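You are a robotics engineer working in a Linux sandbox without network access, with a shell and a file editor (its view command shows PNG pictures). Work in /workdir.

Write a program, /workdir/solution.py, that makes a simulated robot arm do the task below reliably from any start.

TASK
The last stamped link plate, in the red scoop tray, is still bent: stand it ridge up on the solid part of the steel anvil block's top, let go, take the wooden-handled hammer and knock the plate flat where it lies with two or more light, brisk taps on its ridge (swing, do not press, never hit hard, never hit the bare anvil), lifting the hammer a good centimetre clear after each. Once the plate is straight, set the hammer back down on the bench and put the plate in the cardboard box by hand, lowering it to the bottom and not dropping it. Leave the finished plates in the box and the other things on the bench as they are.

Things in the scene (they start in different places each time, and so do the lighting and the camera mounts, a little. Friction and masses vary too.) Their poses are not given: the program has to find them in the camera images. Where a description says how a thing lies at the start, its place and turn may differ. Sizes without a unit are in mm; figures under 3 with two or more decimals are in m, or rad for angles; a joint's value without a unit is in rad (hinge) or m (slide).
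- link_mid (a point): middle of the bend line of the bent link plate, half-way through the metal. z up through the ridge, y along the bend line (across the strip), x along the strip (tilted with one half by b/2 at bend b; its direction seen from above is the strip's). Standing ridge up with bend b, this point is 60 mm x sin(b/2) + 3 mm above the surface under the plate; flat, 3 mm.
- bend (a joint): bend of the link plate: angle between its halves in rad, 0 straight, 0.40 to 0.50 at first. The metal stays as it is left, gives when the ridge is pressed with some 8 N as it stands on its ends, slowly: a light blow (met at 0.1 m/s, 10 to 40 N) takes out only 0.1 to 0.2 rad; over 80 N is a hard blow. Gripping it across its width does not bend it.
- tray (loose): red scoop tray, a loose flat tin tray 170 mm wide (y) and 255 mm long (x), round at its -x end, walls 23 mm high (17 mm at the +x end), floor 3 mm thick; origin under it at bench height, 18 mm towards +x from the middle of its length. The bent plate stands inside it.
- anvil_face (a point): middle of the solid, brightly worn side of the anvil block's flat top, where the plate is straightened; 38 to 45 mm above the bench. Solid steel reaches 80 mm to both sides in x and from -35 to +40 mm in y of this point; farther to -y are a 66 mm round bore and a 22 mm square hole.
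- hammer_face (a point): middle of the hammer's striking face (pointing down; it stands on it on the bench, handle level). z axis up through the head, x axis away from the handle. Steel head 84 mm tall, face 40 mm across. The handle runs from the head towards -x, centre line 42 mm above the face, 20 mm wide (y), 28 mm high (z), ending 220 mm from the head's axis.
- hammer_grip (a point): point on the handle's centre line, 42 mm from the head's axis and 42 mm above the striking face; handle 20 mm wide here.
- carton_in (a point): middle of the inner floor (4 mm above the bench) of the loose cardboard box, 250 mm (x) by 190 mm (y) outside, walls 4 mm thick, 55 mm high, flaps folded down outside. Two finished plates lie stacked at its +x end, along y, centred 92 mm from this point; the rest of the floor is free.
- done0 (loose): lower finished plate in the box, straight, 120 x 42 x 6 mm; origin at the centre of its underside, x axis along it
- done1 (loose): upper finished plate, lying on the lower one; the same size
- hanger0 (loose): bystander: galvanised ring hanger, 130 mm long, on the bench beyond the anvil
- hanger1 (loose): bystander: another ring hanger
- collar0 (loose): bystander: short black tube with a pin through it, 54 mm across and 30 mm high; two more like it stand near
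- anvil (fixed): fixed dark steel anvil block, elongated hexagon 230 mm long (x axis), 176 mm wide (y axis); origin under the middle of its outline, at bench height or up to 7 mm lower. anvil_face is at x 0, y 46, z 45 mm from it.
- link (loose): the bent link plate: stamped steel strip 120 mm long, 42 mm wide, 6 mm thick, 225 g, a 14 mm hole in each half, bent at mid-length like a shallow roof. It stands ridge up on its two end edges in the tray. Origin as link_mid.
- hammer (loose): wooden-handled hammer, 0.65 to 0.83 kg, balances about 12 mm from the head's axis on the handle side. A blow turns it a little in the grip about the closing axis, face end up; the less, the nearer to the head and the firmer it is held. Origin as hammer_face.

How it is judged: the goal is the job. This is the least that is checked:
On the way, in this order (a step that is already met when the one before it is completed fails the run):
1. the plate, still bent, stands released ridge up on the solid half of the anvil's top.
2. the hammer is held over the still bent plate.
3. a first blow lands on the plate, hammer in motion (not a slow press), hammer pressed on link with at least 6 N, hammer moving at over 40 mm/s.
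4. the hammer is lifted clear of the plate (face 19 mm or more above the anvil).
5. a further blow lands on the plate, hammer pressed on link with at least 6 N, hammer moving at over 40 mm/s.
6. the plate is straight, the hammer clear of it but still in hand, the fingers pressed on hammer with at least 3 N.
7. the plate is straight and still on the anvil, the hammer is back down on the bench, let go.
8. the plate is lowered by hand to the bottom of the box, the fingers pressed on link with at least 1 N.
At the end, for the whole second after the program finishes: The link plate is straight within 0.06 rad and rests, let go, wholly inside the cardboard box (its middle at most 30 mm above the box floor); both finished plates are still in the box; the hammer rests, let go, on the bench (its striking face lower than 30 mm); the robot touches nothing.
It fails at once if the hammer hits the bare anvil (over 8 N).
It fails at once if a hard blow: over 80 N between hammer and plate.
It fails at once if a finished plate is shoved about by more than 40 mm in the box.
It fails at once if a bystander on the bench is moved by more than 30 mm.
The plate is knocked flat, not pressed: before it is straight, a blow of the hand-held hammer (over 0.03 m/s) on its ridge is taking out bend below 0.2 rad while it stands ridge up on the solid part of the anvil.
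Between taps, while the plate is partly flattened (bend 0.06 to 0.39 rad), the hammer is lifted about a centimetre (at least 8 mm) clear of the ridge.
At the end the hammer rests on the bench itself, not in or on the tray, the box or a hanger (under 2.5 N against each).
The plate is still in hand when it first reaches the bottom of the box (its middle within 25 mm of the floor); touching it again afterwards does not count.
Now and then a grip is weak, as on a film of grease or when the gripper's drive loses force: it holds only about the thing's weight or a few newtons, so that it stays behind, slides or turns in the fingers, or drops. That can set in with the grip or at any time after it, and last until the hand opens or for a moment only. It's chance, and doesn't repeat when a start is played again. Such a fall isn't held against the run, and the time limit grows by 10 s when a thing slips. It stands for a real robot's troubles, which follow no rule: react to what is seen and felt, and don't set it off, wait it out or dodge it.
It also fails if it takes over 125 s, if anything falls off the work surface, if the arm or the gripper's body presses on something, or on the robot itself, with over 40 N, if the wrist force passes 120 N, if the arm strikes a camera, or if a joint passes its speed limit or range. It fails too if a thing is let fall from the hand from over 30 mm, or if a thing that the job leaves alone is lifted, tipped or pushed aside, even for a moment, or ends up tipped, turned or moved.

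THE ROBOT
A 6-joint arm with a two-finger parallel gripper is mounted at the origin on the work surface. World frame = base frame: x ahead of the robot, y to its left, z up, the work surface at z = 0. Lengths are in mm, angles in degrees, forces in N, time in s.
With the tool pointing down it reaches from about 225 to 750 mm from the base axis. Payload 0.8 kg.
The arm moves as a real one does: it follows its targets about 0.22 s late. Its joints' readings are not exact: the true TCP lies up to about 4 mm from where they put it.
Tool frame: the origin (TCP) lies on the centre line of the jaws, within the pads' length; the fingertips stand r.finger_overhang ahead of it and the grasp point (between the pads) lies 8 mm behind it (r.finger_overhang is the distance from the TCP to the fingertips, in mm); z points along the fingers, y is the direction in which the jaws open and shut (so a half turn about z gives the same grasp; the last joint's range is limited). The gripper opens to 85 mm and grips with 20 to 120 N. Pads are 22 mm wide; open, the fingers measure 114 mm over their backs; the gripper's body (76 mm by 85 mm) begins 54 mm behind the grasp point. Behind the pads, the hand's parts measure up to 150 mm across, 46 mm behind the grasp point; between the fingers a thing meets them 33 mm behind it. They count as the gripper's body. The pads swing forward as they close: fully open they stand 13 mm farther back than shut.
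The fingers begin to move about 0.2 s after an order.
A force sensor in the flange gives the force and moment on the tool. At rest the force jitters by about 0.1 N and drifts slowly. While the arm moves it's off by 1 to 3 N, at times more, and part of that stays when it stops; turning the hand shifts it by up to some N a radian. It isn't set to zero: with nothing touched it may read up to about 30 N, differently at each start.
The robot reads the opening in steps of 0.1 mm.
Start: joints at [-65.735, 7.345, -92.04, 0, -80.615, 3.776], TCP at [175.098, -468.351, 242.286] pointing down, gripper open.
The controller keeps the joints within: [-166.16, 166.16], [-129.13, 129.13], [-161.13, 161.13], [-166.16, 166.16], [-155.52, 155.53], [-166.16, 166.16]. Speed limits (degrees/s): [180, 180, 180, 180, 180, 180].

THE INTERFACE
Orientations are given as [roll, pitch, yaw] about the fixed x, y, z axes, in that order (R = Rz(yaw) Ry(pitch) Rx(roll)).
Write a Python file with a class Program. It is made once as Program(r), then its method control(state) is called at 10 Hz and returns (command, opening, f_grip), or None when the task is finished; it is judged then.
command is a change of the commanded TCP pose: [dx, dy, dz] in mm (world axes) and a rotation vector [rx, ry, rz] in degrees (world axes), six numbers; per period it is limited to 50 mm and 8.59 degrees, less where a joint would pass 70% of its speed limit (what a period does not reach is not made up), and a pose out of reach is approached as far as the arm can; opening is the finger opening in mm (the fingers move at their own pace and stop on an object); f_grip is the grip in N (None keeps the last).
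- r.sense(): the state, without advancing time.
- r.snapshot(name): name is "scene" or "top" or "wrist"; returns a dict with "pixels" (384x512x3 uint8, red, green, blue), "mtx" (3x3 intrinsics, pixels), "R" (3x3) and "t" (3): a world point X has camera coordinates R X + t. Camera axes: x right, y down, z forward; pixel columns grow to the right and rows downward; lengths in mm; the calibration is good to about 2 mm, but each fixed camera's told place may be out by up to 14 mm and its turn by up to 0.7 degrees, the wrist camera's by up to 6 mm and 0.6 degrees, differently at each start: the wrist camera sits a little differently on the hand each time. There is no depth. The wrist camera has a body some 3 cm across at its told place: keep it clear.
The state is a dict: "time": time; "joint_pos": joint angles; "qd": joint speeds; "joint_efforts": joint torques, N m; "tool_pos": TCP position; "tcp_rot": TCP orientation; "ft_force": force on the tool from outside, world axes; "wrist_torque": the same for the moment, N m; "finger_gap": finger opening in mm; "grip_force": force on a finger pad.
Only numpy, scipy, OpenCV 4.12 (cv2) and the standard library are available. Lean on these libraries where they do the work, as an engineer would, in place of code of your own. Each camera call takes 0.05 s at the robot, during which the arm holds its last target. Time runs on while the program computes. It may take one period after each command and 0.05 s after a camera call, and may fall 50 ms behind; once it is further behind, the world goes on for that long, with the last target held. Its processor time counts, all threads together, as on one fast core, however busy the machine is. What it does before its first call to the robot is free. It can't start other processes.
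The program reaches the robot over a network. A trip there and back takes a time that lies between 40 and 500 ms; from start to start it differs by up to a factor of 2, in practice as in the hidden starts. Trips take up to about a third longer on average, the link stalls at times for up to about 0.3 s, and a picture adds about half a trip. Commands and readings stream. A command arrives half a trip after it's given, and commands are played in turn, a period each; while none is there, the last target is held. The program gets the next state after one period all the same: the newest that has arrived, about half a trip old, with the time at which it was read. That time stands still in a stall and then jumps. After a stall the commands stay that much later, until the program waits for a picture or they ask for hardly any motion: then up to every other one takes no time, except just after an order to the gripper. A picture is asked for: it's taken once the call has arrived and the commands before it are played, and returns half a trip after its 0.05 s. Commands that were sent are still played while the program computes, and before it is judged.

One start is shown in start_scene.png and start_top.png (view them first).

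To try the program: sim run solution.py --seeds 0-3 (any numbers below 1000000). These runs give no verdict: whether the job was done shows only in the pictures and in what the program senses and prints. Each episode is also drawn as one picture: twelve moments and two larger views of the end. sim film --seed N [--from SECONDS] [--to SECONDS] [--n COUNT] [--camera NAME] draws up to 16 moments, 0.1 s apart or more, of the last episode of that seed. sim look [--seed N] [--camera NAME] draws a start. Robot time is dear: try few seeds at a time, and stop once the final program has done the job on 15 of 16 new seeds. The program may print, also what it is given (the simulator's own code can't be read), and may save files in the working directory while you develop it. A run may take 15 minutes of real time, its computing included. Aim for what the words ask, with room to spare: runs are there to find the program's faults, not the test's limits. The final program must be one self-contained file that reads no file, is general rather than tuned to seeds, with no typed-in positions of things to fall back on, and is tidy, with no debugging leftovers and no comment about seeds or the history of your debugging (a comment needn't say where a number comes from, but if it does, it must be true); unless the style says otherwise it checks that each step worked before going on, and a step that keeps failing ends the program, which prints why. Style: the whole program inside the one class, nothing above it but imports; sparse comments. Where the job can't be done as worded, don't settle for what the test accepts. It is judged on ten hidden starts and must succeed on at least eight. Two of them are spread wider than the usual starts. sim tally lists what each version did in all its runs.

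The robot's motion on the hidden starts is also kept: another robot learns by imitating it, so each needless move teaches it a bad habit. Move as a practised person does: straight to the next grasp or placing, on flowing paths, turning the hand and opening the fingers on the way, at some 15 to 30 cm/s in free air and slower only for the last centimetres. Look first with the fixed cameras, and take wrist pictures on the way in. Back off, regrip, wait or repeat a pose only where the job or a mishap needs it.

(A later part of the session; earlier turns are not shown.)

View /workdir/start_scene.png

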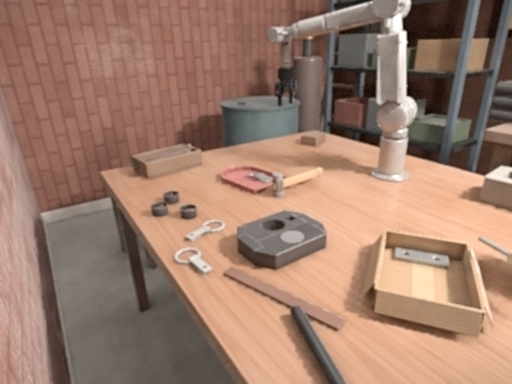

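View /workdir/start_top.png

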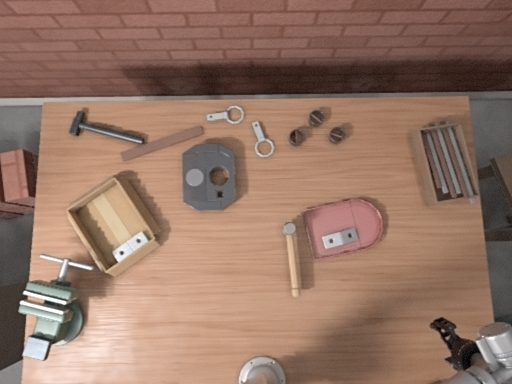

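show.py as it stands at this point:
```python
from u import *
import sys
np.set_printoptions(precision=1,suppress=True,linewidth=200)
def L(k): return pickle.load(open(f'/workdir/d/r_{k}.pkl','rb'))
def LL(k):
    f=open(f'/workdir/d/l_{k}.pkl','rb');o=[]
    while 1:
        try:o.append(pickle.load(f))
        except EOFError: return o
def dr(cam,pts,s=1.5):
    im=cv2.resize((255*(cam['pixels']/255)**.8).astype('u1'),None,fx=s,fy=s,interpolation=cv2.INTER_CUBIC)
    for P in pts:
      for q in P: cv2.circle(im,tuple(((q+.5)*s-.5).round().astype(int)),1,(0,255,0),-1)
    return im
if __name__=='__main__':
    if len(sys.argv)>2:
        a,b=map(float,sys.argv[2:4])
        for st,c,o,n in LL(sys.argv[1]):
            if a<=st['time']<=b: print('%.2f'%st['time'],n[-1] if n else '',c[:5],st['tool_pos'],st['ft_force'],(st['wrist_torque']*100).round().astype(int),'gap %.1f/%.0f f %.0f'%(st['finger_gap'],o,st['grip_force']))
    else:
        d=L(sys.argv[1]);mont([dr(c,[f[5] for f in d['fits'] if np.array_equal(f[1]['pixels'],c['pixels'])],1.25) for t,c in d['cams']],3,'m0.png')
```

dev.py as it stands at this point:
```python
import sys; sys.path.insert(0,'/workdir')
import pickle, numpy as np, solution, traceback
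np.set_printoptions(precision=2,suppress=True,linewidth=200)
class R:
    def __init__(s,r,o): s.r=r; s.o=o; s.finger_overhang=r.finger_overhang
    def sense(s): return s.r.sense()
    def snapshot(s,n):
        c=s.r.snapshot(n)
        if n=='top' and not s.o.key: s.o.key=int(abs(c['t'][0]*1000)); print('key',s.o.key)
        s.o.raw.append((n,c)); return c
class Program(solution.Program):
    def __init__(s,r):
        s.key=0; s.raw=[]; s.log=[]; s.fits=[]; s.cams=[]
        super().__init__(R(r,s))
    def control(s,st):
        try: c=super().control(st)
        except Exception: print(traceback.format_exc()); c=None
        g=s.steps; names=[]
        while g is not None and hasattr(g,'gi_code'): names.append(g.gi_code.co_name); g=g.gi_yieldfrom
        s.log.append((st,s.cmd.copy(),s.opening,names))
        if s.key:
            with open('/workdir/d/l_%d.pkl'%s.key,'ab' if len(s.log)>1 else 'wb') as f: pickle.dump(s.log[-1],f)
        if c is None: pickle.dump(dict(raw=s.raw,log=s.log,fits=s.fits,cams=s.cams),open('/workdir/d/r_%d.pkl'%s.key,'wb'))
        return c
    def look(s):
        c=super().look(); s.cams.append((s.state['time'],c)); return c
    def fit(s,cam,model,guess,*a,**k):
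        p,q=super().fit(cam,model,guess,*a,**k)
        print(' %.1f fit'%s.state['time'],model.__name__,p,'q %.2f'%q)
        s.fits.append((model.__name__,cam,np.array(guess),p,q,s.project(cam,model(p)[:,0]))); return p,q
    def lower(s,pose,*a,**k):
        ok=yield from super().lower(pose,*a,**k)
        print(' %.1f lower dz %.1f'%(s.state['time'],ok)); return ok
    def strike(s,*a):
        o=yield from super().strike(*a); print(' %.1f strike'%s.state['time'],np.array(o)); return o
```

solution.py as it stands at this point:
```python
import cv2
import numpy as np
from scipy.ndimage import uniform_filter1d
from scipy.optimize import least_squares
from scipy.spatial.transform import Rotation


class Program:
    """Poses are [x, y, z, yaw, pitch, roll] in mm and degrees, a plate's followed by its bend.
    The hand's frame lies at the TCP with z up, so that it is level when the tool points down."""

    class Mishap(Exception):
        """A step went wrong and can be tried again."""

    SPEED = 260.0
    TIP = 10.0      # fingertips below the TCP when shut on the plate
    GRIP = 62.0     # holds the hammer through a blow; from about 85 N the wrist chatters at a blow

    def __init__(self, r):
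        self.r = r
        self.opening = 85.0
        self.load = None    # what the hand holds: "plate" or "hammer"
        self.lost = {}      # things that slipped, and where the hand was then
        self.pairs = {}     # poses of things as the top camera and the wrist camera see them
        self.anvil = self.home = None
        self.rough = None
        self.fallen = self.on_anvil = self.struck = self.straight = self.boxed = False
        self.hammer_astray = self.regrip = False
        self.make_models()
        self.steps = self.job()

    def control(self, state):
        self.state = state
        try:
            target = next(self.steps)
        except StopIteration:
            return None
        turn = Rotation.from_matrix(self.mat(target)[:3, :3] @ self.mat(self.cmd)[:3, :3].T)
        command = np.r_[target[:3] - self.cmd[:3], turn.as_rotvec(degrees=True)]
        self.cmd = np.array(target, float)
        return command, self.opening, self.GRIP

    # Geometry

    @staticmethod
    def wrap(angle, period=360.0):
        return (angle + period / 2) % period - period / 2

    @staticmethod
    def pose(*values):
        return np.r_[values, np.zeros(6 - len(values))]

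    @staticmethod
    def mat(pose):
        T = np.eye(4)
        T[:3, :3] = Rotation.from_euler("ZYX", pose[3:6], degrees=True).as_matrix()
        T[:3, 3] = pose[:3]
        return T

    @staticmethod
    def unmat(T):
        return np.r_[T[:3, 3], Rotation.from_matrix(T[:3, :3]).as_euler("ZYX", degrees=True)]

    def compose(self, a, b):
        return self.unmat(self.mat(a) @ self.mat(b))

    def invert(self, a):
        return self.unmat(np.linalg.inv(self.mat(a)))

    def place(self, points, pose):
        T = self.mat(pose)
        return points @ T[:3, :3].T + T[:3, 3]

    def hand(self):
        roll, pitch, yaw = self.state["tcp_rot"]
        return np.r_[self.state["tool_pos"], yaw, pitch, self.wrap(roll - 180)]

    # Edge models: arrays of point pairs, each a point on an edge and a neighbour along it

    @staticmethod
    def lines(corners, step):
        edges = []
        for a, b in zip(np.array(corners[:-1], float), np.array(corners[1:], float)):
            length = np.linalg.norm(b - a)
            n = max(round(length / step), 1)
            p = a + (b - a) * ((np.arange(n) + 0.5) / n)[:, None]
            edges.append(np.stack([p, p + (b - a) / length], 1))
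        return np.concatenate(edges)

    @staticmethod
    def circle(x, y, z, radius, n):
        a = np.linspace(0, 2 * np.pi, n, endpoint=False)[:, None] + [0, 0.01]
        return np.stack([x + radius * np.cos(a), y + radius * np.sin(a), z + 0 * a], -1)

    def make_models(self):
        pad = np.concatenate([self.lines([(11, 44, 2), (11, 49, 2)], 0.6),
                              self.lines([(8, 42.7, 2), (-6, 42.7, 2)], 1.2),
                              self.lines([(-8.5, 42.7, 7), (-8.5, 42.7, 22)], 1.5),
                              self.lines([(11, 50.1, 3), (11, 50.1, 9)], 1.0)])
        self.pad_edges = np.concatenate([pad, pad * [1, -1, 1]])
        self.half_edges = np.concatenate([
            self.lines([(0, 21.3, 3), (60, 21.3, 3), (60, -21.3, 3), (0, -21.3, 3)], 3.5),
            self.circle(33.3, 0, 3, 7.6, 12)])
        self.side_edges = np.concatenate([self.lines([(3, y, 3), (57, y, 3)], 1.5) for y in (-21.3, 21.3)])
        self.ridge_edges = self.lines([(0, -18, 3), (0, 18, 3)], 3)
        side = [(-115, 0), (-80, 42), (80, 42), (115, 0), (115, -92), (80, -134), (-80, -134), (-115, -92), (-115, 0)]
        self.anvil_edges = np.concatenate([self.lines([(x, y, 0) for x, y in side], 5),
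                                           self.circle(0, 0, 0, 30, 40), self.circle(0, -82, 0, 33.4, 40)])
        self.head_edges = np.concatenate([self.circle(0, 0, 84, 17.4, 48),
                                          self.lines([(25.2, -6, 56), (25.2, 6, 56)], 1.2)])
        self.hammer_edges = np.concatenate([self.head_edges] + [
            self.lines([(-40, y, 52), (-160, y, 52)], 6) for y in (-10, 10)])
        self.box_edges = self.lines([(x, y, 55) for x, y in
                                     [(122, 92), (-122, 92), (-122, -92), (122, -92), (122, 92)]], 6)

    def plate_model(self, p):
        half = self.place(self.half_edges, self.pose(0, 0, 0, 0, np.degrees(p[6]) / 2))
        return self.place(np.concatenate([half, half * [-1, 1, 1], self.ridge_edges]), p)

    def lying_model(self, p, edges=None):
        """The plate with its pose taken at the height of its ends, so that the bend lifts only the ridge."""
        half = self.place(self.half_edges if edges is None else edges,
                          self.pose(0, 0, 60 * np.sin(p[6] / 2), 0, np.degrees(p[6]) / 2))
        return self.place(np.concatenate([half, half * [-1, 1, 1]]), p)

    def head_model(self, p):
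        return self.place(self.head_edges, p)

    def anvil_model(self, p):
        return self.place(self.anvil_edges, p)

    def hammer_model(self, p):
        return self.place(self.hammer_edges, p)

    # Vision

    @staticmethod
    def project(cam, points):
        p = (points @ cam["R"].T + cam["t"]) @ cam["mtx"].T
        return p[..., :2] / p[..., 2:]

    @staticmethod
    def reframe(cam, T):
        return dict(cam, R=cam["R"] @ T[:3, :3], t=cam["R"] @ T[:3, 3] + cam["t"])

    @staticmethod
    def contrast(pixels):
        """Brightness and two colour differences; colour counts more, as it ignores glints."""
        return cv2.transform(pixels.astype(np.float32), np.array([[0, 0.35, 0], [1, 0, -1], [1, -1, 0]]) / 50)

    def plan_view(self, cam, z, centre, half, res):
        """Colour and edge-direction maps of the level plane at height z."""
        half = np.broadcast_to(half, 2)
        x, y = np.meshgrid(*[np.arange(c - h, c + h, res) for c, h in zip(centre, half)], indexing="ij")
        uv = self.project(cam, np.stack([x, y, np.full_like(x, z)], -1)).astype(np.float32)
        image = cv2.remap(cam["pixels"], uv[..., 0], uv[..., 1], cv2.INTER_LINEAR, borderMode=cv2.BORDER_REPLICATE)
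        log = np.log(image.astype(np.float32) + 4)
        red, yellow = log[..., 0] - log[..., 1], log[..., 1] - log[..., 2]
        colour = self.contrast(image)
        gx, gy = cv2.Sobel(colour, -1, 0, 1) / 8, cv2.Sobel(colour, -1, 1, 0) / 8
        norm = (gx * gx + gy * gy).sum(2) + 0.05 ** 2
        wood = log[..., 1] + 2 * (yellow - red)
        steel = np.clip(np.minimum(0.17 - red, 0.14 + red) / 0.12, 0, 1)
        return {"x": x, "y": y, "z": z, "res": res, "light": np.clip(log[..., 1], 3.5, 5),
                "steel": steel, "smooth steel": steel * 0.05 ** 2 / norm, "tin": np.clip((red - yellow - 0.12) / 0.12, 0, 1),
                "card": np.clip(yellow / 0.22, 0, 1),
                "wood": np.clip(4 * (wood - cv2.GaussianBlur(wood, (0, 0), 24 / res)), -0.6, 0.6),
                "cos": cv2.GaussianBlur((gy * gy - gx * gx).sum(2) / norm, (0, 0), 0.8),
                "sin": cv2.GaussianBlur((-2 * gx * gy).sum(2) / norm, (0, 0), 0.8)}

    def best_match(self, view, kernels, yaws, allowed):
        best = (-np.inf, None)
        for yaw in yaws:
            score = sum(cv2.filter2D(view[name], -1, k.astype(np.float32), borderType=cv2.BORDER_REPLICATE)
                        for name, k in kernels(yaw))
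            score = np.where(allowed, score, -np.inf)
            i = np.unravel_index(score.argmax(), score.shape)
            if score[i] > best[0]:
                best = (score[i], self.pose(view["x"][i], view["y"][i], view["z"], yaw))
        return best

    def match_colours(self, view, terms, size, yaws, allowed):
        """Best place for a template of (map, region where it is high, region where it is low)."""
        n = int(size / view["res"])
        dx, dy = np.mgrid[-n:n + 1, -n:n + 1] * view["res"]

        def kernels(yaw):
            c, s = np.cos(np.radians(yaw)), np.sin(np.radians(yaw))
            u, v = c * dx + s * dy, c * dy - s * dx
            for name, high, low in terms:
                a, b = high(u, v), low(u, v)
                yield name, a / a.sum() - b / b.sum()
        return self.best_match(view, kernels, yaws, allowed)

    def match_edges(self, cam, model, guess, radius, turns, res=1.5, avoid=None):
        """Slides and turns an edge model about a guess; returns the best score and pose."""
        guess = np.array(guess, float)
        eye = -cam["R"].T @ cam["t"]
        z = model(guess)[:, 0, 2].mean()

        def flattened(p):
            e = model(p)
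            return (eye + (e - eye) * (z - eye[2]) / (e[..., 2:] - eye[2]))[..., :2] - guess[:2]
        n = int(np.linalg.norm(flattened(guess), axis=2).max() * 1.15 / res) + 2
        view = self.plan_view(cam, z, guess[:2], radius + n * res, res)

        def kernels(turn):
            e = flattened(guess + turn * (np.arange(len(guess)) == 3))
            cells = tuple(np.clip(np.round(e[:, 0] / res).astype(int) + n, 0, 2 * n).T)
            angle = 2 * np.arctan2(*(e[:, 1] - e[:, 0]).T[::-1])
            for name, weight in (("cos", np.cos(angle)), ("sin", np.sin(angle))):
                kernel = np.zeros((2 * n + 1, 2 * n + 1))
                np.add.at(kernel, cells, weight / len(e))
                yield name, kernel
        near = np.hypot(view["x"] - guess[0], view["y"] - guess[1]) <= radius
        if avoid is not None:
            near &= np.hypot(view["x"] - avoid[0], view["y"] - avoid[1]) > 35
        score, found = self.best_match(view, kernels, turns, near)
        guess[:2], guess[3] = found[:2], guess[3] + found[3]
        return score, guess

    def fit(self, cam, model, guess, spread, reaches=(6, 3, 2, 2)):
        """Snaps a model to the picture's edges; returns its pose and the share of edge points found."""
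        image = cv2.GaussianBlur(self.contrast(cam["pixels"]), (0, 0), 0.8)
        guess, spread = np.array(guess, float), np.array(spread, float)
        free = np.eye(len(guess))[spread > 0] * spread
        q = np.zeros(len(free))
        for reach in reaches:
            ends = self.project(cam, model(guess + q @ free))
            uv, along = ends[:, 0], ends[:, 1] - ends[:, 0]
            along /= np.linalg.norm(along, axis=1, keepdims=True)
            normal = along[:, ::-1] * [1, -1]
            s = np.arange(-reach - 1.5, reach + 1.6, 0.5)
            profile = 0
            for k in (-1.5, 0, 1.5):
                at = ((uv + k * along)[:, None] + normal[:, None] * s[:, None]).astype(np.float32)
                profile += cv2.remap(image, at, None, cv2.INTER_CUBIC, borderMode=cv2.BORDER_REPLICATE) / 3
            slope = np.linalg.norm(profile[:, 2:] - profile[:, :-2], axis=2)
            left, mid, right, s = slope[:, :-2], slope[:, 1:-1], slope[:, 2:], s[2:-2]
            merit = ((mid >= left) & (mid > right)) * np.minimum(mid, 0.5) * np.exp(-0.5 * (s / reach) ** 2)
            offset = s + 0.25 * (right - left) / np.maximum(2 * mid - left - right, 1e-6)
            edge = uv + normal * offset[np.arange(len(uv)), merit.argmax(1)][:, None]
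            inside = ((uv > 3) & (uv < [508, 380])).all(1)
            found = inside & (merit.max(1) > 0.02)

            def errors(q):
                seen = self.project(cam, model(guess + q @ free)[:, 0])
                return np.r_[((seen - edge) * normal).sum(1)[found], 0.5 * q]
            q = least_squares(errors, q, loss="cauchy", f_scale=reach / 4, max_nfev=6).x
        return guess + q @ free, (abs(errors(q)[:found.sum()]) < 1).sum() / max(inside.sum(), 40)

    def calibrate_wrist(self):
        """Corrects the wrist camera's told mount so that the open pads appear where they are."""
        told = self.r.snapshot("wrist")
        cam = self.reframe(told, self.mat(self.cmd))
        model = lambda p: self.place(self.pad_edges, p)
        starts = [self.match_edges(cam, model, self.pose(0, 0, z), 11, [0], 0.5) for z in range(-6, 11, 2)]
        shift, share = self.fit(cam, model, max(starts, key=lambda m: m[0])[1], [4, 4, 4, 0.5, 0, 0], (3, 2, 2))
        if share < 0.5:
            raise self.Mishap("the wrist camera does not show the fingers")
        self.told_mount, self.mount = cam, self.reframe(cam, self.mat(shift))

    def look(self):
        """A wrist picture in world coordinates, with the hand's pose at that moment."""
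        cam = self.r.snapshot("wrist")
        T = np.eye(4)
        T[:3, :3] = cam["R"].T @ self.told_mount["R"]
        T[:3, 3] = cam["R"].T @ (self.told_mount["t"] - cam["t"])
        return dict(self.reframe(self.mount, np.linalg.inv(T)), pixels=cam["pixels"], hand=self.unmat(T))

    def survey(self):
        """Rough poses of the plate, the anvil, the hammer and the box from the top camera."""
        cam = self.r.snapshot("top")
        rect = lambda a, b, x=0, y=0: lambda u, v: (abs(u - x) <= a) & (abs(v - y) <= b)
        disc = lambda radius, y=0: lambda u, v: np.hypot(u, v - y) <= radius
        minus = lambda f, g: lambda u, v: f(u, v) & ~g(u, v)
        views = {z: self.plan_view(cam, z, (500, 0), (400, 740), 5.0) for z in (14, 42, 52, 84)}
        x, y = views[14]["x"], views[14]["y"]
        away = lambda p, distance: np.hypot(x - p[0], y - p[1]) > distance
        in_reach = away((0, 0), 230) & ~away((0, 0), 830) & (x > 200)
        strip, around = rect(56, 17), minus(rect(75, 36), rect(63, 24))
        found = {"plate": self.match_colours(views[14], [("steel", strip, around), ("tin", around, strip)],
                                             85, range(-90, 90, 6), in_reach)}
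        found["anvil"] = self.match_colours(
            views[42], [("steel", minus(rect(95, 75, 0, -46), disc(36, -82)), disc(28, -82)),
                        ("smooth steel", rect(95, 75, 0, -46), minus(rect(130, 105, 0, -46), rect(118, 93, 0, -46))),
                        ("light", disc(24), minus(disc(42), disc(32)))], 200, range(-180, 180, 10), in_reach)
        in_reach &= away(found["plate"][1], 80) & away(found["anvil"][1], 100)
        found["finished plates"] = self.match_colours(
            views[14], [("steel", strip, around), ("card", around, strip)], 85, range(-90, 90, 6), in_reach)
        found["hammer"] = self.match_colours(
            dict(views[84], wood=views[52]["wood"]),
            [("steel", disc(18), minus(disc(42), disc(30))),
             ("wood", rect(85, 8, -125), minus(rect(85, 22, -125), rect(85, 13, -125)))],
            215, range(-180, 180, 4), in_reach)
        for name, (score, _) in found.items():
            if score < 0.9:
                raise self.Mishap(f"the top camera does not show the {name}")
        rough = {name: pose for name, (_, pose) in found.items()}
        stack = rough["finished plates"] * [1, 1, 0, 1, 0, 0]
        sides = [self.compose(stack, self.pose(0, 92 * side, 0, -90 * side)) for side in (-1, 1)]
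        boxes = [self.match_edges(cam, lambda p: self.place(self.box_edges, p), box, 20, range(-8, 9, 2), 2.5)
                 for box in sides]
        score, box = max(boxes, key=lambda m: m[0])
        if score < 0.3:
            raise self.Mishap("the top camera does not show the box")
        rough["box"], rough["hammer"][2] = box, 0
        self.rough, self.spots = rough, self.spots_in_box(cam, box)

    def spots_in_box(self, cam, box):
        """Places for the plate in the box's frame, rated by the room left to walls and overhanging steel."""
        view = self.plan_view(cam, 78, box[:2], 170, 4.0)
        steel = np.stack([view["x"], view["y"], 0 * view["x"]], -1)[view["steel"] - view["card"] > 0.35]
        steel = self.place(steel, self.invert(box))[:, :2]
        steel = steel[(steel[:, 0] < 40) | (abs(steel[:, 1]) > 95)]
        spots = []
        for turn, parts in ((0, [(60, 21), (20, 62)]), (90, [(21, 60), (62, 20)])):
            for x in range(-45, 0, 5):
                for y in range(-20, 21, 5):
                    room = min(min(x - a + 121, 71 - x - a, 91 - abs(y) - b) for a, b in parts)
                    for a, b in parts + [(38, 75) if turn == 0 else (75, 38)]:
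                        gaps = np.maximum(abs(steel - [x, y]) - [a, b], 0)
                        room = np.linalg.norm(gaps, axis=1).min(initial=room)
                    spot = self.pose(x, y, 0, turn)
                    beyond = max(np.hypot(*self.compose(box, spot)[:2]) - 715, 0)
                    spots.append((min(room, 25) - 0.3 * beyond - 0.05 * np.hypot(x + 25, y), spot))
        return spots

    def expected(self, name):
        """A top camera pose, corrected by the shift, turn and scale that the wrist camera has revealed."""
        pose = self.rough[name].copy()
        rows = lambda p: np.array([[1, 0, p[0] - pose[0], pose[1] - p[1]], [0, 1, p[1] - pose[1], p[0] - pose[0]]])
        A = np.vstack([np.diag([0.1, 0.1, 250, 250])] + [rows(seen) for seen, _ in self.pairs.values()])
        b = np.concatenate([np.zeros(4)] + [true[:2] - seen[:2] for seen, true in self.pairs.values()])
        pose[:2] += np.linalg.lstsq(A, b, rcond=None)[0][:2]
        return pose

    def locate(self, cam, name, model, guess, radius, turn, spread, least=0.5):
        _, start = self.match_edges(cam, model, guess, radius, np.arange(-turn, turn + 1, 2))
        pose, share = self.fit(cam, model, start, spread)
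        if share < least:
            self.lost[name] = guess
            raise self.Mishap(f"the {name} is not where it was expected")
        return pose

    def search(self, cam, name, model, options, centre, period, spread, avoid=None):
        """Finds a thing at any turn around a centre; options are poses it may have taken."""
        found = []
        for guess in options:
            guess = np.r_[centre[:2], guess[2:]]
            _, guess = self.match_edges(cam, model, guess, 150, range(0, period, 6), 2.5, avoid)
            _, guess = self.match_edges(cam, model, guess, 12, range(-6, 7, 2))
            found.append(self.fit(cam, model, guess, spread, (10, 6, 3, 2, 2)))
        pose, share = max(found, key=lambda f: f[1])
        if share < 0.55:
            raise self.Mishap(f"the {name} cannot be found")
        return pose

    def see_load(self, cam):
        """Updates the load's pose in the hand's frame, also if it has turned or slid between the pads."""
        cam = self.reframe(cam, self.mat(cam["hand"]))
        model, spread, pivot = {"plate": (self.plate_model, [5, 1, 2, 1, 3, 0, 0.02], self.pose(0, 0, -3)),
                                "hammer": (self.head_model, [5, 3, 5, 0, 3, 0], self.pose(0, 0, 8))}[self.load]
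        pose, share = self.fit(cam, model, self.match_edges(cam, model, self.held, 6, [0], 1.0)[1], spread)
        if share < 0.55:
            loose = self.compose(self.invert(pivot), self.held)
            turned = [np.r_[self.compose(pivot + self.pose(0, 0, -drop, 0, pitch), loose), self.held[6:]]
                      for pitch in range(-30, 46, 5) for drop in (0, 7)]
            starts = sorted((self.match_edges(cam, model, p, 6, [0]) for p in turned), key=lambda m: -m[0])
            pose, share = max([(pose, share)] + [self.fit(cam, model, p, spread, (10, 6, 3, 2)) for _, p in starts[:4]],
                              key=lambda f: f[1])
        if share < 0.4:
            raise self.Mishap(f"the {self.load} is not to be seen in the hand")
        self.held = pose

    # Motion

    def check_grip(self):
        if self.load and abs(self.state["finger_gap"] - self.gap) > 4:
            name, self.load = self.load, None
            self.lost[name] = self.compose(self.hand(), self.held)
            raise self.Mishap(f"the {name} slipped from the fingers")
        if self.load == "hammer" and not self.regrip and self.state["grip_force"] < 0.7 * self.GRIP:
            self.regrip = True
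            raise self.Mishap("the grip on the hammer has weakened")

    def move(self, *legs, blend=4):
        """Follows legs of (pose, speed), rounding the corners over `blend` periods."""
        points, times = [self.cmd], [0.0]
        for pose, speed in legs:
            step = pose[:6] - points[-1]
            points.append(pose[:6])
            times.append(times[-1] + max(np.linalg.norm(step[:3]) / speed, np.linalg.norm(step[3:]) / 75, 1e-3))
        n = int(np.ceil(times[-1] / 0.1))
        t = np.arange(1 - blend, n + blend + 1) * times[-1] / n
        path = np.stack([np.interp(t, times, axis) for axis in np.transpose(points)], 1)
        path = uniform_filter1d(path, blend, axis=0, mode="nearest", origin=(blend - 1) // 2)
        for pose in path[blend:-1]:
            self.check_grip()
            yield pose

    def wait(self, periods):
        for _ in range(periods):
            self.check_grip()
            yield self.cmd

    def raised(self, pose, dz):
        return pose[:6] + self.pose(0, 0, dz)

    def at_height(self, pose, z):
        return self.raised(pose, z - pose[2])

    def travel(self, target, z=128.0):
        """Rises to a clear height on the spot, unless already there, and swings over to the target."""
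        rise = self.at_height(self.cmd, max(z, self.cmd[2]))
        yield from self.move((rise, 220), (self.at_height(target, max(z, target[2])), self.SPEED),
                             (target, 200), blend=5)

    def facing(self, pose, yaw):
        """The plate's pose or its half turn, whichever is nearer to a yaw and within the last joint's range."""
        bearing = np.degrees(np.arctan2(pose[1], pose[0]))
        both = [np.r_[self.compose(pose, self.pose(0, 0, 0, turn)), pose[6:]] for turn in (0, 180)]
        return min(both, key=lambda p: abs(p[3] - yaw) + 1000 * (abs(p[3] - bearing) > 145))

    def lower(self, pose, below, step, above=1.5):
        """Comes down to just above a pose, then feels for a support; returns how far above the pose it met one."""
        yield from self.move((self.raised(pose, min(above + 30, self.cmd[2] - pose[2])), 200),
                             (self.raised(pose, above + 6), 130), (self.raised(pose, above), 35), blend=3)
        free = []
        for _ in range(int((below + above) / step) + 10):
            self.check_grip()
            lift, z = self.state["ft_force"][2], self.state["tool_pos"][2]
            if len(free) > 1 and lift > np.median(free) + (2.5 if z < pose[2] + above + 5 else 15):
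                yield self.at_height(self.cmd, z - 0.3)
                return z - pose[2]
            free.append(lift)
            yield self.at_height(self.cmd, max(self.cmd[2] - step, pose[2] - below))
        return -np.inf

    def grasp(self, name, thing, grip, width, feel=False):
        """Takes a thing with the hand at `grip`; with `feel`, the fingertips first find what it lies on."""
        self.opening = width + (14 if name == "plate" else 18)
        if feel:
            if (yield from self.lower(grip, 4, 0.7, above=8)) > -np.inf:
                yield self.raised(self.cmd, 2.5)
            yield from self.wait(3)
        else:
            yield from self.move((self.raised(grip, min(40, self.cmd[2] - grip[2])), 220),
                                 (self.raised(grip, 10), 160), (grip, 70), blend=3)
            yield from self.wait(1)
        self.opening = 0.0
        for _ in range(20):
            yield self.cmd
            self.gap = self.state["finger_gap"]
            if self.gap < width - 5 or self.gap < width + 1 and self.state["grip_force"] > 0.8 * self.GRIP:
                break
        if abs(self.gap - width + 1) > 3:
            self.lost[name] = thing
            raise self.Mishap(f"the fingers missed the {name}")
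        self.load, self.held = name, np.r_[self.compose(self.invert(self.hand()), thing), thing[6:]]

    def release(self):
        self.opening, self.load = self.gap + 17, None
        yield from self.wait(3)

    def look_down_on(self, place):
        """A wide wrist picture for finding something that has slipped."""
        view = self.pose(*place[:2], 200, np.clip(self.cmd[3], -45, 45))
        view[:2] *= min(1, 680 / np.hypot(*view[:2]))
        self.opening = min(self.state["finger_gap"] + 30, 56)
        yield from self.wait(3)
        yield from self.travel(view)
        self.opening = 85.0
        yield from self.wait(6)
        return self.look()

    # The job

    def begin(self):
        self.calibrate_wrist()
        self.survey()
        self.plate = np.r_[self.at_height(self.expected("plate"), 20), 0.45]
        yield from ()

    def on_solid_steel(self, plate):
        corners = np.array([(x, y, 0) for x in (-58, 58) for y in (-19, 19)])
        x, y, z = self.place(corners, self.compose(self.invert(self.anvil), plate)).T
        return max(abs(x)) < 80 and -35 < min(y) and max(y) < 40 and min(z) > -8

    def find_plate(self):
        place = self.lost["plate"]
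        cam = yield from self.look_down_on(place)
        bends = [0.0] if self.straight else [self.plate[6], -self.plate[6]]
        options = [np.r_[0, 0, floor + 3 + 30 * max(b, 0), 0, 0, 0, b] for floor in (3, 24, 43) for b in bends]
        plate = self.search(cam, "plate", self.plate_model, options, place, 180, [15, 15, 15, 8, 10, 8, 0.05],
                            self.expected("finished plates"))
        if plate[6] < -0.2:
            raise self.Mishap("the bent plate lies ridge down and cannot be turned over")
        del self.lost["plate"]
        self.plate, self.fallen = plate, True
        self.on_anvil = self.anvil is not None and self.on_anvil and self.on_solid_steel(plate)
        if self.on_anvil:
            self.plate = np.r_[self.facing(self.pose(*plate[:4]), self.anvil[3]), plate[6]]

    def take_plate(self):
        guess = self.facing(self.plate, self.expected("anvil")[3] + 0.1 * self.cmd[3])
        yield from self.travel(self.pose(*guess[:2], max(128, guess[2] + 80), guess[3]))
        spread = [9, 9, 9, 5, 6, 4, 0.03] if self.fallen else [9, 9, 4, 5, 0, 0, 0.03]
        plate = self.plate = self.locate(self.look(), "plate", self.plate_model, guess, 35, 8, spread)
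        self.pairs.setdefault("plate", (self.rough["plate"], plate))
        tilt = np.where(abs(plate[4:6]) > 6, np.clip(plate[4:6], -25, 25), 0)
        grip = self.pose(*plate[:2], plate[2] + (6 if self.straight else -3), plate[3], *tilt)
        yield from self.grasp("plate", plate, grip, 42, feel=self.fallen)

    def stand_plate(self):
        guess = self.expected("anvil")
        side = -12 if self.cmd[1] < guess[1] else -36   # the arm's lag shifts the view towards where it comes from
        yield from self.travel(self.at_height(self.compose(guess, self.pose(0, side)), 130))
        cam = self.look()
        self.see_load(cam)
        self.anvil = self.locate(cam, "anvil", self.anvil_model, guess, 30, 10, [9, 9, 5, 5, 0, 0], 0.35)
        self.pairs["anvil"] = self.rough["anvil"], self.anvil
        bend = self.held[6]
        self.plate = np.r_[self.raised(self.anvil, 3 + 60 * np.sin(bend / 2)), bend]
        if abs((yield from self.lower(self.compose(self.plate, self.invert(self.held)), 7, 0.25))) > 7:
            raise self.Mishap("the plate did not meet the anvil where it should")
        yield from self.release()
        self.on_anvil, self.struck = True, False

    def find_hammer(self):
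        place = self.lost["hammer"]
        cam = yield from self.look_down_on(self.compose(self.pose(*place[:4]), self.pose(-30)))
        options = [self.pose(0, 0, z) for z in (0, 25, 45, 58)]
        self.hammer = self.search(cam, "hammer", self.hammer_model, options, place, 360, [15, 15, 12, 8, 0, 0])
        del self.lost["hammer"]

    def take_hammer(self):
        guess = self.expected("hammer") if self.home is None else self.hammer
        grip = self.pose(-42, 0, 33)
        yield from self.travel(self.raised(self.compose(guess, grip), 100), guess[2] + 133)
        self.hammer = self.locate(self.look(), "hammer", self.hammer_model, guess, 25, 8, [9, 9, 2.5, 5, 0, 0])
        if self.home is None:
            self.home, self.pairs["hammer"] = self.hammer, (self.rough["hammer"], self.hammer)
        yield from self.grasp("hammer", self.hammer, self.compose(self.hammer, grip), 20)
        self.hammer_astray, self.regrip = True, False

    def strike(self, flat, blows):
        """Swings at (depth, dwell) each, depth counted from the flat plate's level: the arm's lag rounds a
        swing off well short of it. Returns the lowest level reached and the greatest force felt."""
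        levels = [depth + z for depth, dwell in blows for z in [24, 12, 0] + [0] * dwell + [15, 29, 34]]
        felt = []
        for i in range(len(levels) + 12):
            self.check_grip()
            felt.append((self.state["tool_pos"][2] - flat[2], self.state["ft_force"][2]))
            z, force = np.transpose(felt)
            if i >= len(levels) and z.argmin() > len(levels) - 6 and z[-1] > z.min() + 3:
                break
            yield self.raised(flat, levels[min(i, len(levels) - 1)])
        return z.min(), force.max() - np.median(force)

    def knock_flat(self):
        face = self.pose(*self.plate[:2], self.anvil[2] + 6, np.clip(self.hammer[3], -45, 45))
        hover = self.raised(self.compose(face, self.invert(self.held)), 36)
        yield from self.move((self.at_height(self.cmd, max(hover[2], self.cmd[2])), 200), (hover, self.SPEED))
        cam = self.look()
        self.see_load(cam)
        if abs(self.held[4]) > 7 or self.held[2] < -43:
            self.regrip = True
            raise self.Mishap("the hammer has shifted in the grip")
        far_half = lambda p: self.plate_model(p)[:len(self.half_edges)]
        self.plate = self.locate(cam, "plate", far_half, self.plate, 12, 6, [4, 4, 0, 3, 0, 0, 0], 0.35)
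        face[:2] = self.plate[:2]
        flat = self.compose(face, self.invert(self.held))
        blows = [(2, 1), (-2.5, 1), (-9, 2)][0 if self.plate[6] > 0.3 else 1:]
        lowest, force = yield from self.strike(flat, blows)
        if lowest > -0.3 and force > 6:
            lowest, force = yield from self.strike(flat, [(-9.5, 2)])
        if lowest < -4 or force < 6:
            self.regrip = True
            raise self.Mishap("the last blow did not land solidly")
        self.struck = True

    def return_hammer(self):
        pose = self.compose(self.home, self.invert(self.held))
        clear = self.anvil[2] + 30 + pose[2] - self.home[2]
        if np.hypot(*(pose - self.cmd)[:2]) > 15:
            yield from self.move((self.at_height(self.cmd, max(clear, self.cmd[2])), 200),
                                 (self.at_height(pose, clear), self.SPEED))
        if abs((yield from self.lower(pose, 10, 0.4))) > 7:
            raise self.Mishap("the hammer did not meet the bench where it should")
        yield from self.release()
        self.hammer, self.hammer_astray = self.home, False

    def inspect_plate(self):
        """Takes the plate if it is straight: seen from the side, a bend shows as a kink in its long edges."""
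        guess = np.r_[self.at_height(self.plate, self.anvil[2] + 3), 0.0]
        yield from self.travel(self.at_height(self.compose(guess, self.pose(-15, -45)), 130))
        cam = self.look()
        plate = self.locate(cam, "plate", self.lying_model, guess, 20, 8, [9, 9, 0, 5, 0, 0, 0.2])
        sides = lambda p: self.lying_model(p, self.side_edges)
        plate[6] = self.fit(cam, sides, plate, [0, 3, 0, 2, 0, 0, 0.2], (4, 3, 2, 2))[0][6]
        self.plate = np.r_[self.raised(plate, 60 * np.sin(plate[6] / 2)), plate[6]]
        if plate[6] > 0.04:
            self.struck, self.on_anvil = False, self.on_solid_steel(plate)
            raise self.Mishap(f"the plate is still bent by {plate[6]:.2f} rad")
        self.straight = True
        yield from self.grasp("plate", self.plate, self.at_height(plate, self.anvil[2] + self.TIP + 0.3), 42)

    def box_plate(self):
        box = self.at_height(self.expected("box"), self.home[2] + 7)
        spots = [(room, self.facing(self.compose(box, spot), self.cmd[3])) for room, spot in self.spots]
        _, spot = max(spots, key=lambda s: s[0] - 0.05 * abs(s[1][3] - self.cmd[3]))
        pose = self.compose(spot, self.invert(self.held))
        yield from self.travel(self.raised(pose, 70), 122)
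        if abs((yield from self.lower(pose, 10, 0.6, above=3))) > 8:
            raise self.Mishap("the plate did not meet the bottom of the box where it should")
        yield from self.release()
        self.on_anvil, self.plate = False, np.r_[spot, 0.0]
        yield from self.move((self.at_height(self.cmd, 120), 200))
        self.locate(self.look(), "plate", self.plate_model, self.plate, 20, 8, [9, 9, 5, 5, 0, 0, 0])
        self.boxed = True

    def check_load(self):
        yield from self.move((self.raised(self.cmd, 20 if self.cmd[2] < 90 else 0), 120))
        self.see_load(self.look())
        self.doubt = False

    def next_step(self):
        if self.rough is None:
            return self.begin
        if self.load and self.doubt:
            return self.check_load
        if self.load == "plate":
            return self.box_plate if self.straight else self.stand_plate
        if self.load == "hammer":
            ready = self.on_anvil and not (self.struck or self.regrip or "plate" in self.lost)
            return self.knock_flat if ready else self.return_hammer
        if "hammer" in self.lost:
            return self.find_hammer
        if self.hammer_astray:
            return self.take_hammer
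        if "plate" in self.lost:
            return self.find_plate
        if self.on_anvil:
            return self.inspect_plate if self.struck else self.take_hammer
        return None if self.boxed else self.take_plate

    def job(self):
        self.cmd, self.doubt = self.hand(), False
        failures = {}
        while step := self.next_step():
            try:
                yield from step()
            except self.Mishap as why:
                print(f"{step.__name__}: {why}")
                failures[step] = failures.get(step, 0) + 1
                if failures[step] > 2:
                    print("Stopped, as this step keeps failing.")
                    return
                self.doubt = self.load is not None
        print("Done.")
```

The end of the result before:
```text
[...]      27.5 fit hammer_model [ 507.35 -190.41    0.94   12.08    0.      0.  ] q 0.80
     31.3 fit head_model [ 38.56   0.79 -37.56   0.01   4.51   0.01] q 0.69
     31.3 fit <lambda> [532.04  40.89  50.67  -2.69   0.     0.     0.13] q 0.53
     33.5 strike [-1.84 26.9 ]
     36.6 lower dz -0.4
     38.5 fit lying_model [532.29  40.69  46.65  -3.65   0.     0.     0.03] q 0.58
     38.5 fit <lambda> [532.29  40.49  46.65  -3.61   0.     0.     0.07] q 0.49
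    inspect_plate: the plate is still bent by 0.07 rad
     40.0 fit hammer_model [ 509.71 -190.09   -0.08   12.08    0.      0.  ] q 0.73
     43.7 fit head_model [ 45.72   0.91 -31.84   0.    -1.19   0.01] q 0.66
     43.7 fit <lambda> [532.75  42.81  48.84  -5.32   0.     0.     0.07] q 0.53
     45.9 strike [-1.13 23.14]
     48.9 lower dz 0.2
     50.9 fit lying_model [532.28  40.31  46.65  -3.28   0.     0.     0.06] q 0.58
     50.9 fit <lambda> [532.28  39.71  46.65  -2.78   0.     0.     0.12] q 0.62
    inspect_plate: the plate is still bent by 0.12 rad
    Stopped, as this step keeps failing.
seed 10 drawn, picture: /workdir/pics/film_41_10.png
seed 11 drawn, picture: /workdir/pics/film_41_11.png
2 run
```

```bash
cd /workdir; python3 show.py 19179
```

View /workdir/m0.png

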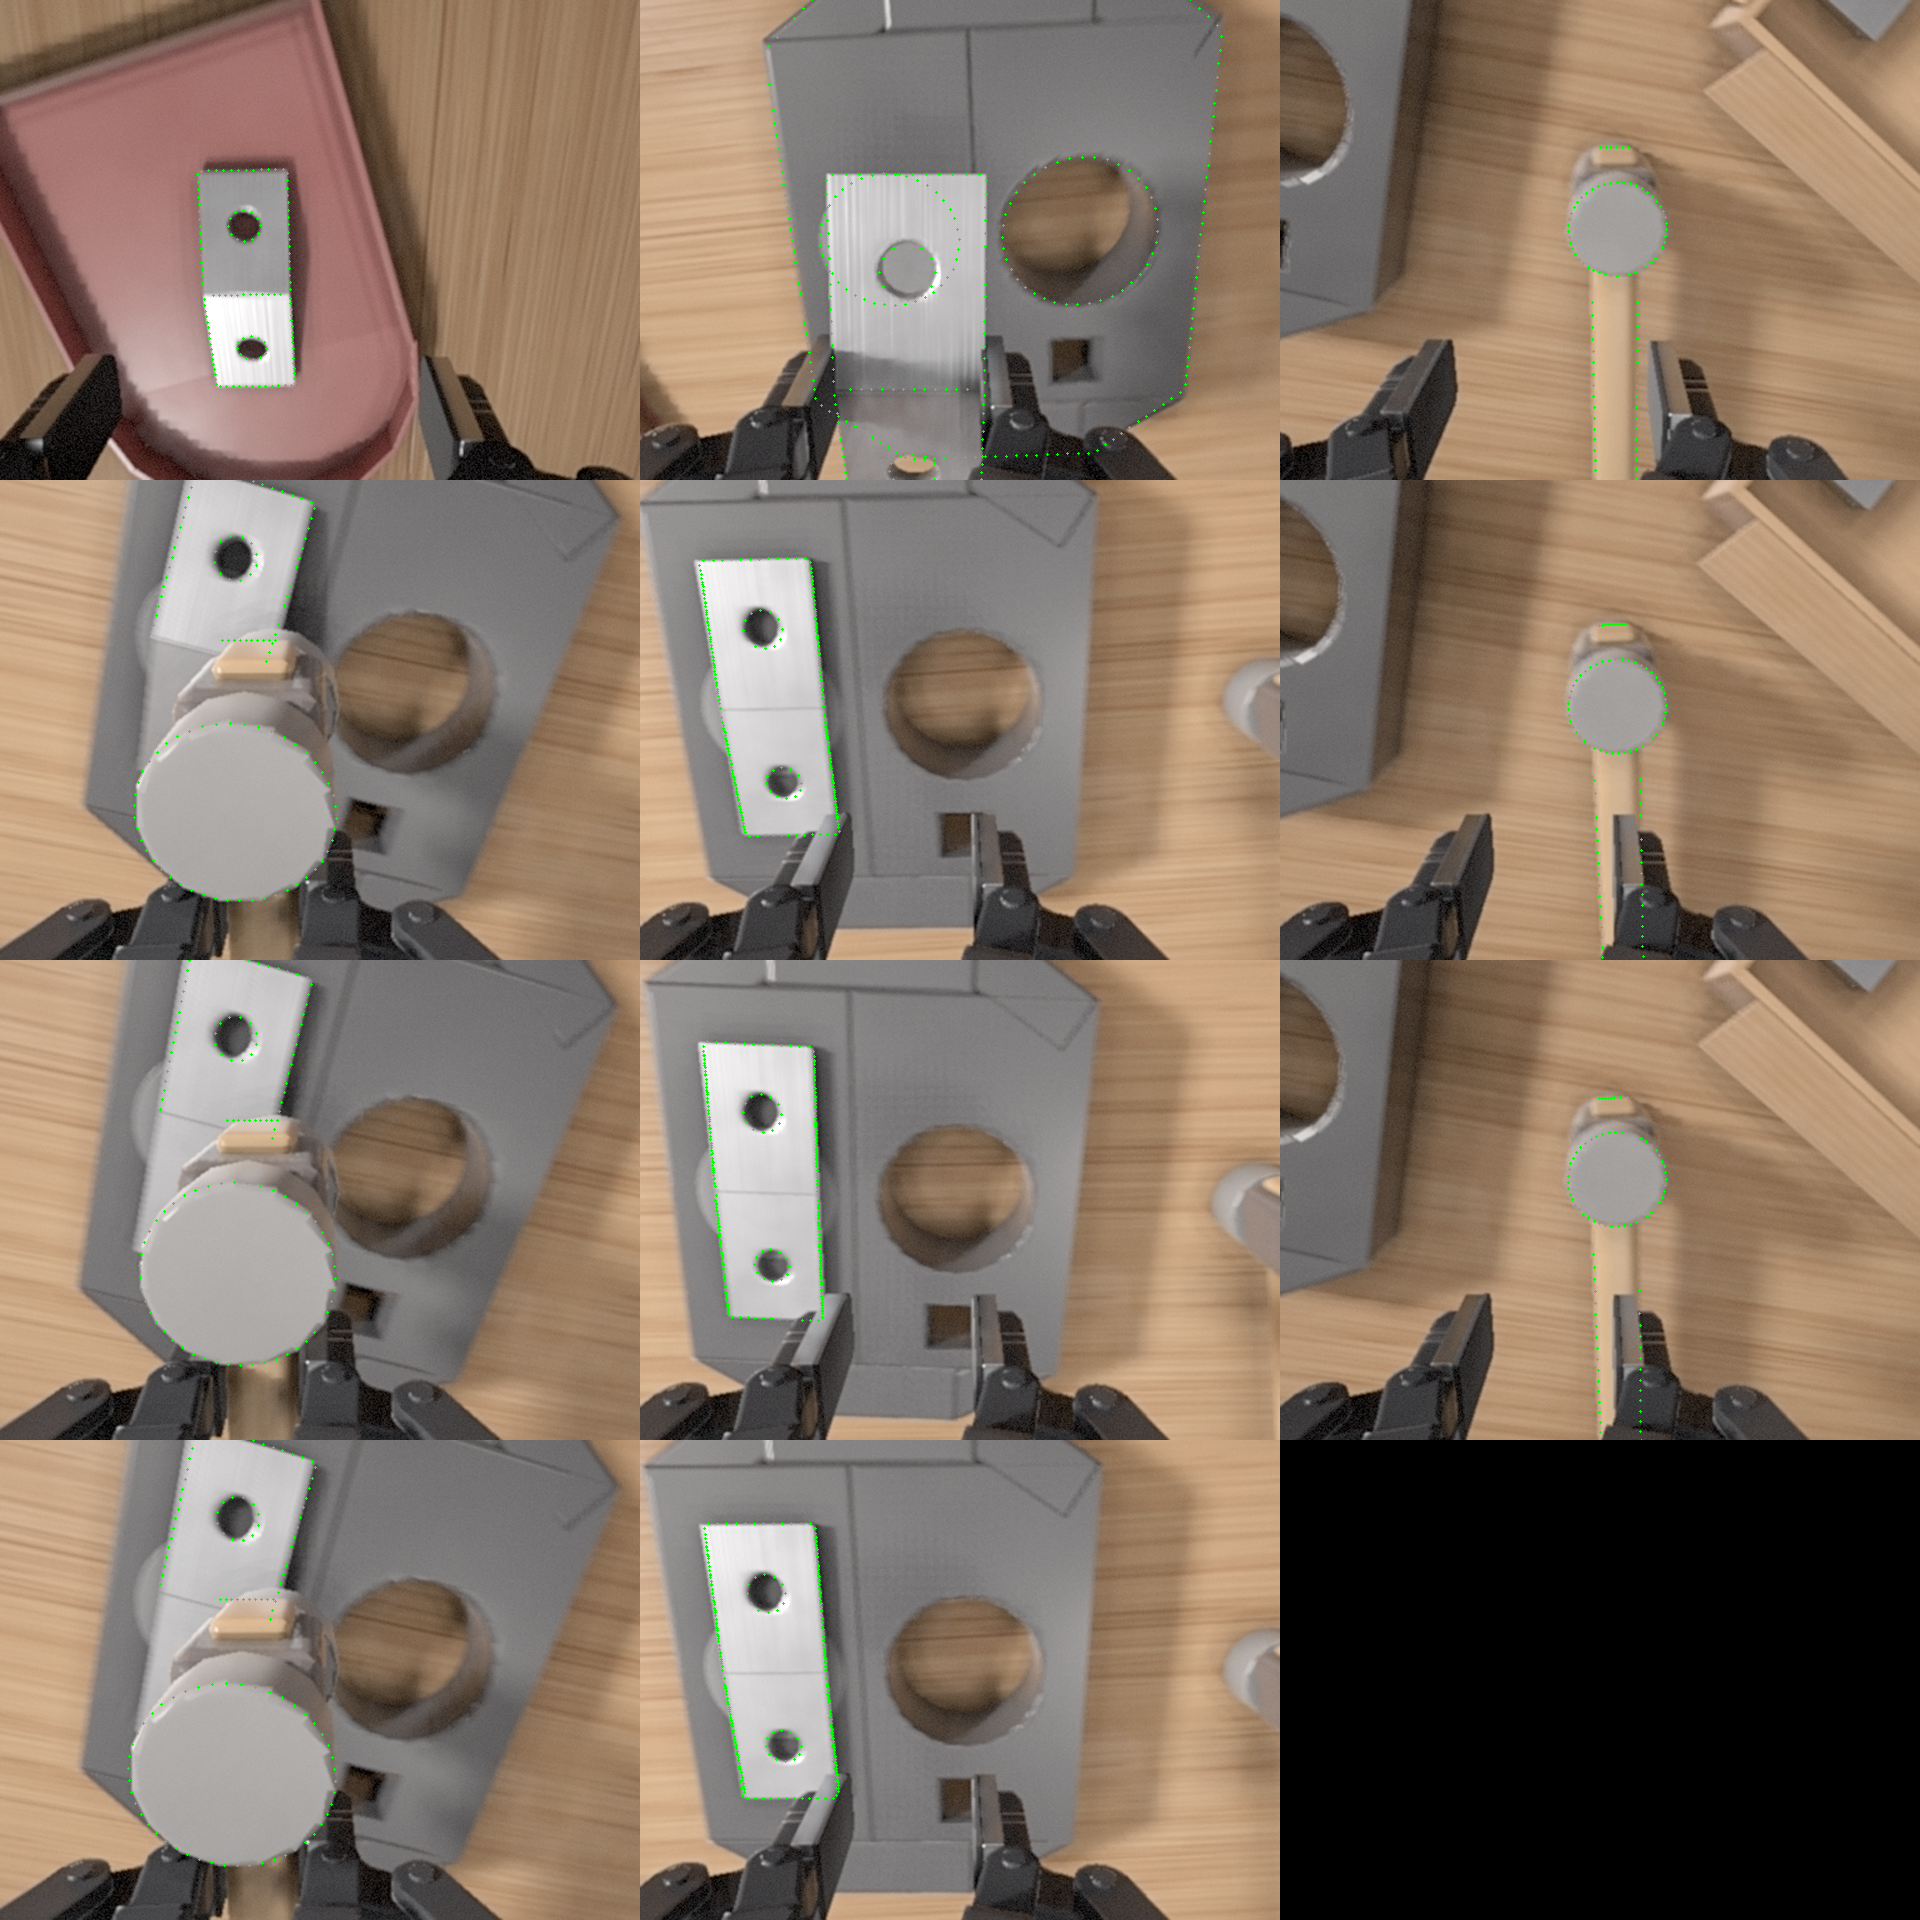

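```bash
cd /workdir; python3 - <<'E'
s=open('solution.py').read()
def rep(a,b):
    global s
    assert s.count(a)==1,a
    s=s.replace(a,b)
rep("self.head_edges = np.concatenate([self.circle(0, 0, 84, 17.4, 48),\n                                          self.lines([(25.2, -6, 56), (25.2, 6, 56)], 1.2)])","self.head_edges = self.circle(0, 0, 84, 17.4, 48)")
rep('''with the hand's pose at that moment."""
''','''with the hand's pose at that moment."""
        yield from self.wait(2)   # the lagging arm would blur it
''')
s=s.replace("cam = self.look()","cam = yield from self.look()").replace("return self.look()","return (yield from self.look())")
rep('''        spread = [9, 9, 9, 5, 6, 4, 0.03] if''','''        cam = yield from self.look()
        spread = [9, 9, 9, 5, 6, 4, 0.03] if''')
rep('''        self.hammer = self.locate(self.look(),''','''        cam = yield from self.look()
        self.hammer = self.locate(cam,''')
rep('''        self.locate(self.look(), "plate", self.plate_model, self.plate''','''        cam = yield from self.look()
        self.locate(cam, "plate", self.plate_model, self.plate''')
rep("self.locate(self.look(),","self.locate(cam,")
rep("self.see_load(self.look())","self.see_load((yield from self.look()))")
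rep("[5, 3, 5, 0, 3, 0]","[5, 3, 5, 0, 0, 0]")
rep('''        self.held = pose

''','''        if self.load == "hammer":
            # Only the head's top shows; where it has swung to about the grip gives the tilt.
            top = self.compose(pose, self.pose(0, 0, 84))
            pitch = np.degrees(np.arctan2(top[0], top[2] - pivot[2])) - 45
            pose = self.compose(self.pose(*top[:3], 0, pitch * (abs(pitch) > 4)), self.pose(0, 0, -84))
        self.held = pose

''')
rep("self.raised(self.anvil, 3 + 60","self.raised(self.anvil, 2.3 + 60")
rep("self.plate[6] > 0.3 else","self.plate[6] > 0.25 else")
a=s.index('''        cam = yield from self.look()
        plate = self.locate(cam, "plate", self.lying_model''');b=s.index("        self.plate = np.r_[self.raised(plate, 60")
s=s[:a]+'''        sides = lambda p: self.lying_model(p, self.side_edges * [1, p[7], 1])
        for _ in range(2):
            cam = yield from self.look()
            plate = self.locate(cam, "plate", self.lying_model, guess, 20, 8, [9, 9, 0, 5, 0, 0, 0.1], 0.4)
            kink, share = self.fit(cam, sides, np.r_[plate, 1], [0, 3, 0, 2, 0, 0, 0.2, 0.03], (5, 3, 2, 2))
            plate[6] = kink[6]
            if plate[6] < 0.04 and share > 0.7:
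                break
'''+s[b:]
open('solution.py','w').write(s)
s=open('dev.py').read()
s=s.replace("c=super().look();","c=yield from super().look();")
open('dev.py','w').write(s)
E
sim run dev.py --seeds 11-14 | grep -v drawn
```

```text
seed 11: ran (36.16 s, 1.53 s of it while the program computed)
  peaks (forces smoothed over 0.04 s; joint_speed as a share of its limit): {'wrist_N': 22.37, 'joint_speed': 0.52}
  printed:
     0.0 fit <lambda> [-7.38 -2.31  0.19 -0.32  0.    0.  ] q 0.88
    key 19179
     5.6 fit plate_model [345.86 304.41  20.59 -88.03   0.     0.     0.4 ] q 0.95
     10.1 fit plate_model [ 0.29  0.07 -1.46  0.14  0.71 -0.06  0.32] q 0.77
     10.1 fit anvil_model [529.2   41.58  43.6   -2.92   0.     0.  ] q 0.61
     12.6 lower dz 0.5
     14.8 fit hammer_model [ 508.64 -186.83    1.37   11.5     0.      0.  ] q 0.96
     18.5 fit head_model [ 42.63   0.65 -34.07  -0.01   0.03   0.04] q 0.77
     18.5 fit <lambda> [529.24  41.93  55.49  -3.01   0.     0.     0.32] q 0.90
     21.4 strike [-1.37 27.46]
     24.5 lower dz -0.1
     26.6 fit lying_model [531.18  40.99  46.6   -2.66   0.     0.    -0.02] q 0.90
     26.6 fit <lambda> [531.18  40.93  46.6   -2.64   0.     0.    -0.01   1.  ] q 1.00
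     33.0 lower dz 1.3
     34.4 fit plate_model [ 600.22 -404.89    9.58  -27.94    0.      0.      0.  ] q 0.93
    Done.
seed 12: ran (35.95 s, 1.46 s of it while the program computed)
  peaks (forces smoothed over 0.04 s; joint_speed as a share of its limit): {'wrist_N': 21.41, 'joint_speed': 0.31}
  printed:
     0.0 fit <lambda> [-0.19 -0.11  5.92 -0.03  0.    0.  ] q 0.92
    key 14522
     3.8 fit plate_model [ 390.86 -264.24   19.89    2.67    0.      0.      0.41] q 0.85
     8.7 fit plate_model [ 1.21 -0.12  4.17  0.24  0.82  0.05  0.55] q 0.73
     8.7 fit anvil_model [564.96 106.78  45.84 -10.06   0.     0.  ] q 0.64
     11.7 lower dz -0.6
     14.0 fit hammer_model [ 670.83 -152.46    1.46  -12.17    0.      0.  ] q 0.95
     18.1 fit head_model [ 42.37  -0.32 -34.2   -0.01   0.04   0.02] q 0.81
     18.1 fit <lambda> [565.25 106.68  64.37 -10.07   0.     0.     0.55] q 0.88
     21.1 strike [-1.02 29.71]
     24.4 lower dz -0.1
     26.6 fit lying_model [566.8  107.08  48.84 -10.16   0.     0.     0.01] q 0.86
     26.6 fit <lambda> [566.8  107.15  48.84 -10.17   0.     0.    -0.     1.  ] q 1.00
     32.6 lower dz 0.4
     34.0 fit plate_model [515.05 394.61   9.11 -48.01   0.     0.     0.  ] q 0.91
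    Done.
seed 13: ran (34.67 s, 1.52 s of it while the program computed)
  peaks (forces smoothed over 0.04 s; joint_speed as a share of its limit): {'wrist_N': 20.86, 'joint_speed': 0.22}
  printed:
     0.0 fit <lambda> [-2.5  -3.66  4.53 -0.27  0.    0.  ] q 0.92
    key 31582
     3.6 fit plate_model [ 401.38 -444.83   21.65  -80.38    0.      0.      0.45] q 0.91
     9.0 fit plate_model [-0.54 -0.09  1.18  0.21 -0.2  -0.01  0.47] q 0.71
     9.0 fit anvil_model [564.65 119.71  44.36   5.56   0.     0.  ] q 0.60
     12.0 lower dz -0.9
     14.2 fit hammer_model [707.16 -72.81   1.09  22.88   0.     0.  ] q 0.92
     18.1 fit head_model [ 42.03   0.42 -33.24  -0.01   0.03   0.04] q 0.77
     18.1 fit <lambda> [565.27 120.39  60.73   5.37   0.     0.     0.47] q 0.91
     21.0 strike [-1.44 26.53]
     24.1 lower dz 0.9
     26.2 fit lying_model [567.   119.66  47.36   5.75   0.     0.    -0.02] q 0.92
     26.2 fit <lambda> [567.   119.61  47.36   5.78   0.     0.    -0.01   0.99] q 1.00
     31.5 lower dz 1.2
     32.9 fit plate_model [490.18 295.77   8.44  13.97   0.     0.     0.  ] q 0.93
    Done.
seed 14: ran (34.99 s, 1.48 s of it while the program computed)
  peaks (forces smoothed over 0.04 s; joint_speed as a share of its limit): {'wrist_N': 13.93, 'joint_speed': 0.26}
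  printed:
     0.0 fit <lambda> [-4.95 -1.95  3.38  0.06  0.    0.  ] q 0.92
    key 22046
     3.9 fit plate_model [ 408.05 -298.56   20.45  -93.37    0.      0.      0.42] q 0.94
     9.0 fit plate_model [ 0.01 -0.33  2.58  0.55  0.7  -0.04  0.53] q 0.74
     9.0 fit anvil_model [550.71 196.53  42.89   3.76   0.     0.  ] q 0.60
     12.3 lower dz -1.3
     14.5 fit hammer_model [516.95 -27.09   0.34  -5.89   0.     0.  ] q 1.00
     18.2 fit head_model [ 42.35  -0.28 -33.33   0.02   0.03   0.01] q 0.77
     18.2 fit <lambda> [551.46 196.43  60.76   3.51   0.     0.     0.53] q 0.84
     21.2 strike [-0.83 16.68]
     24.2 lower dz 0.6
     26.3 fit lying_model [552.75 197.21  45.89   3.4    0.     0.     0.01] q 0.88
     26.3 fit <lambda> [552.75 197.26  45.89   3.39   0.     0.    -0.     1.  ] q 1.00
     31.8 lower dz 1.8
     33.1 fit plate_model [535.27 397.94   9.36   7.97   0.     0.     0.  ] q 0.93
    Done.
4 run
```

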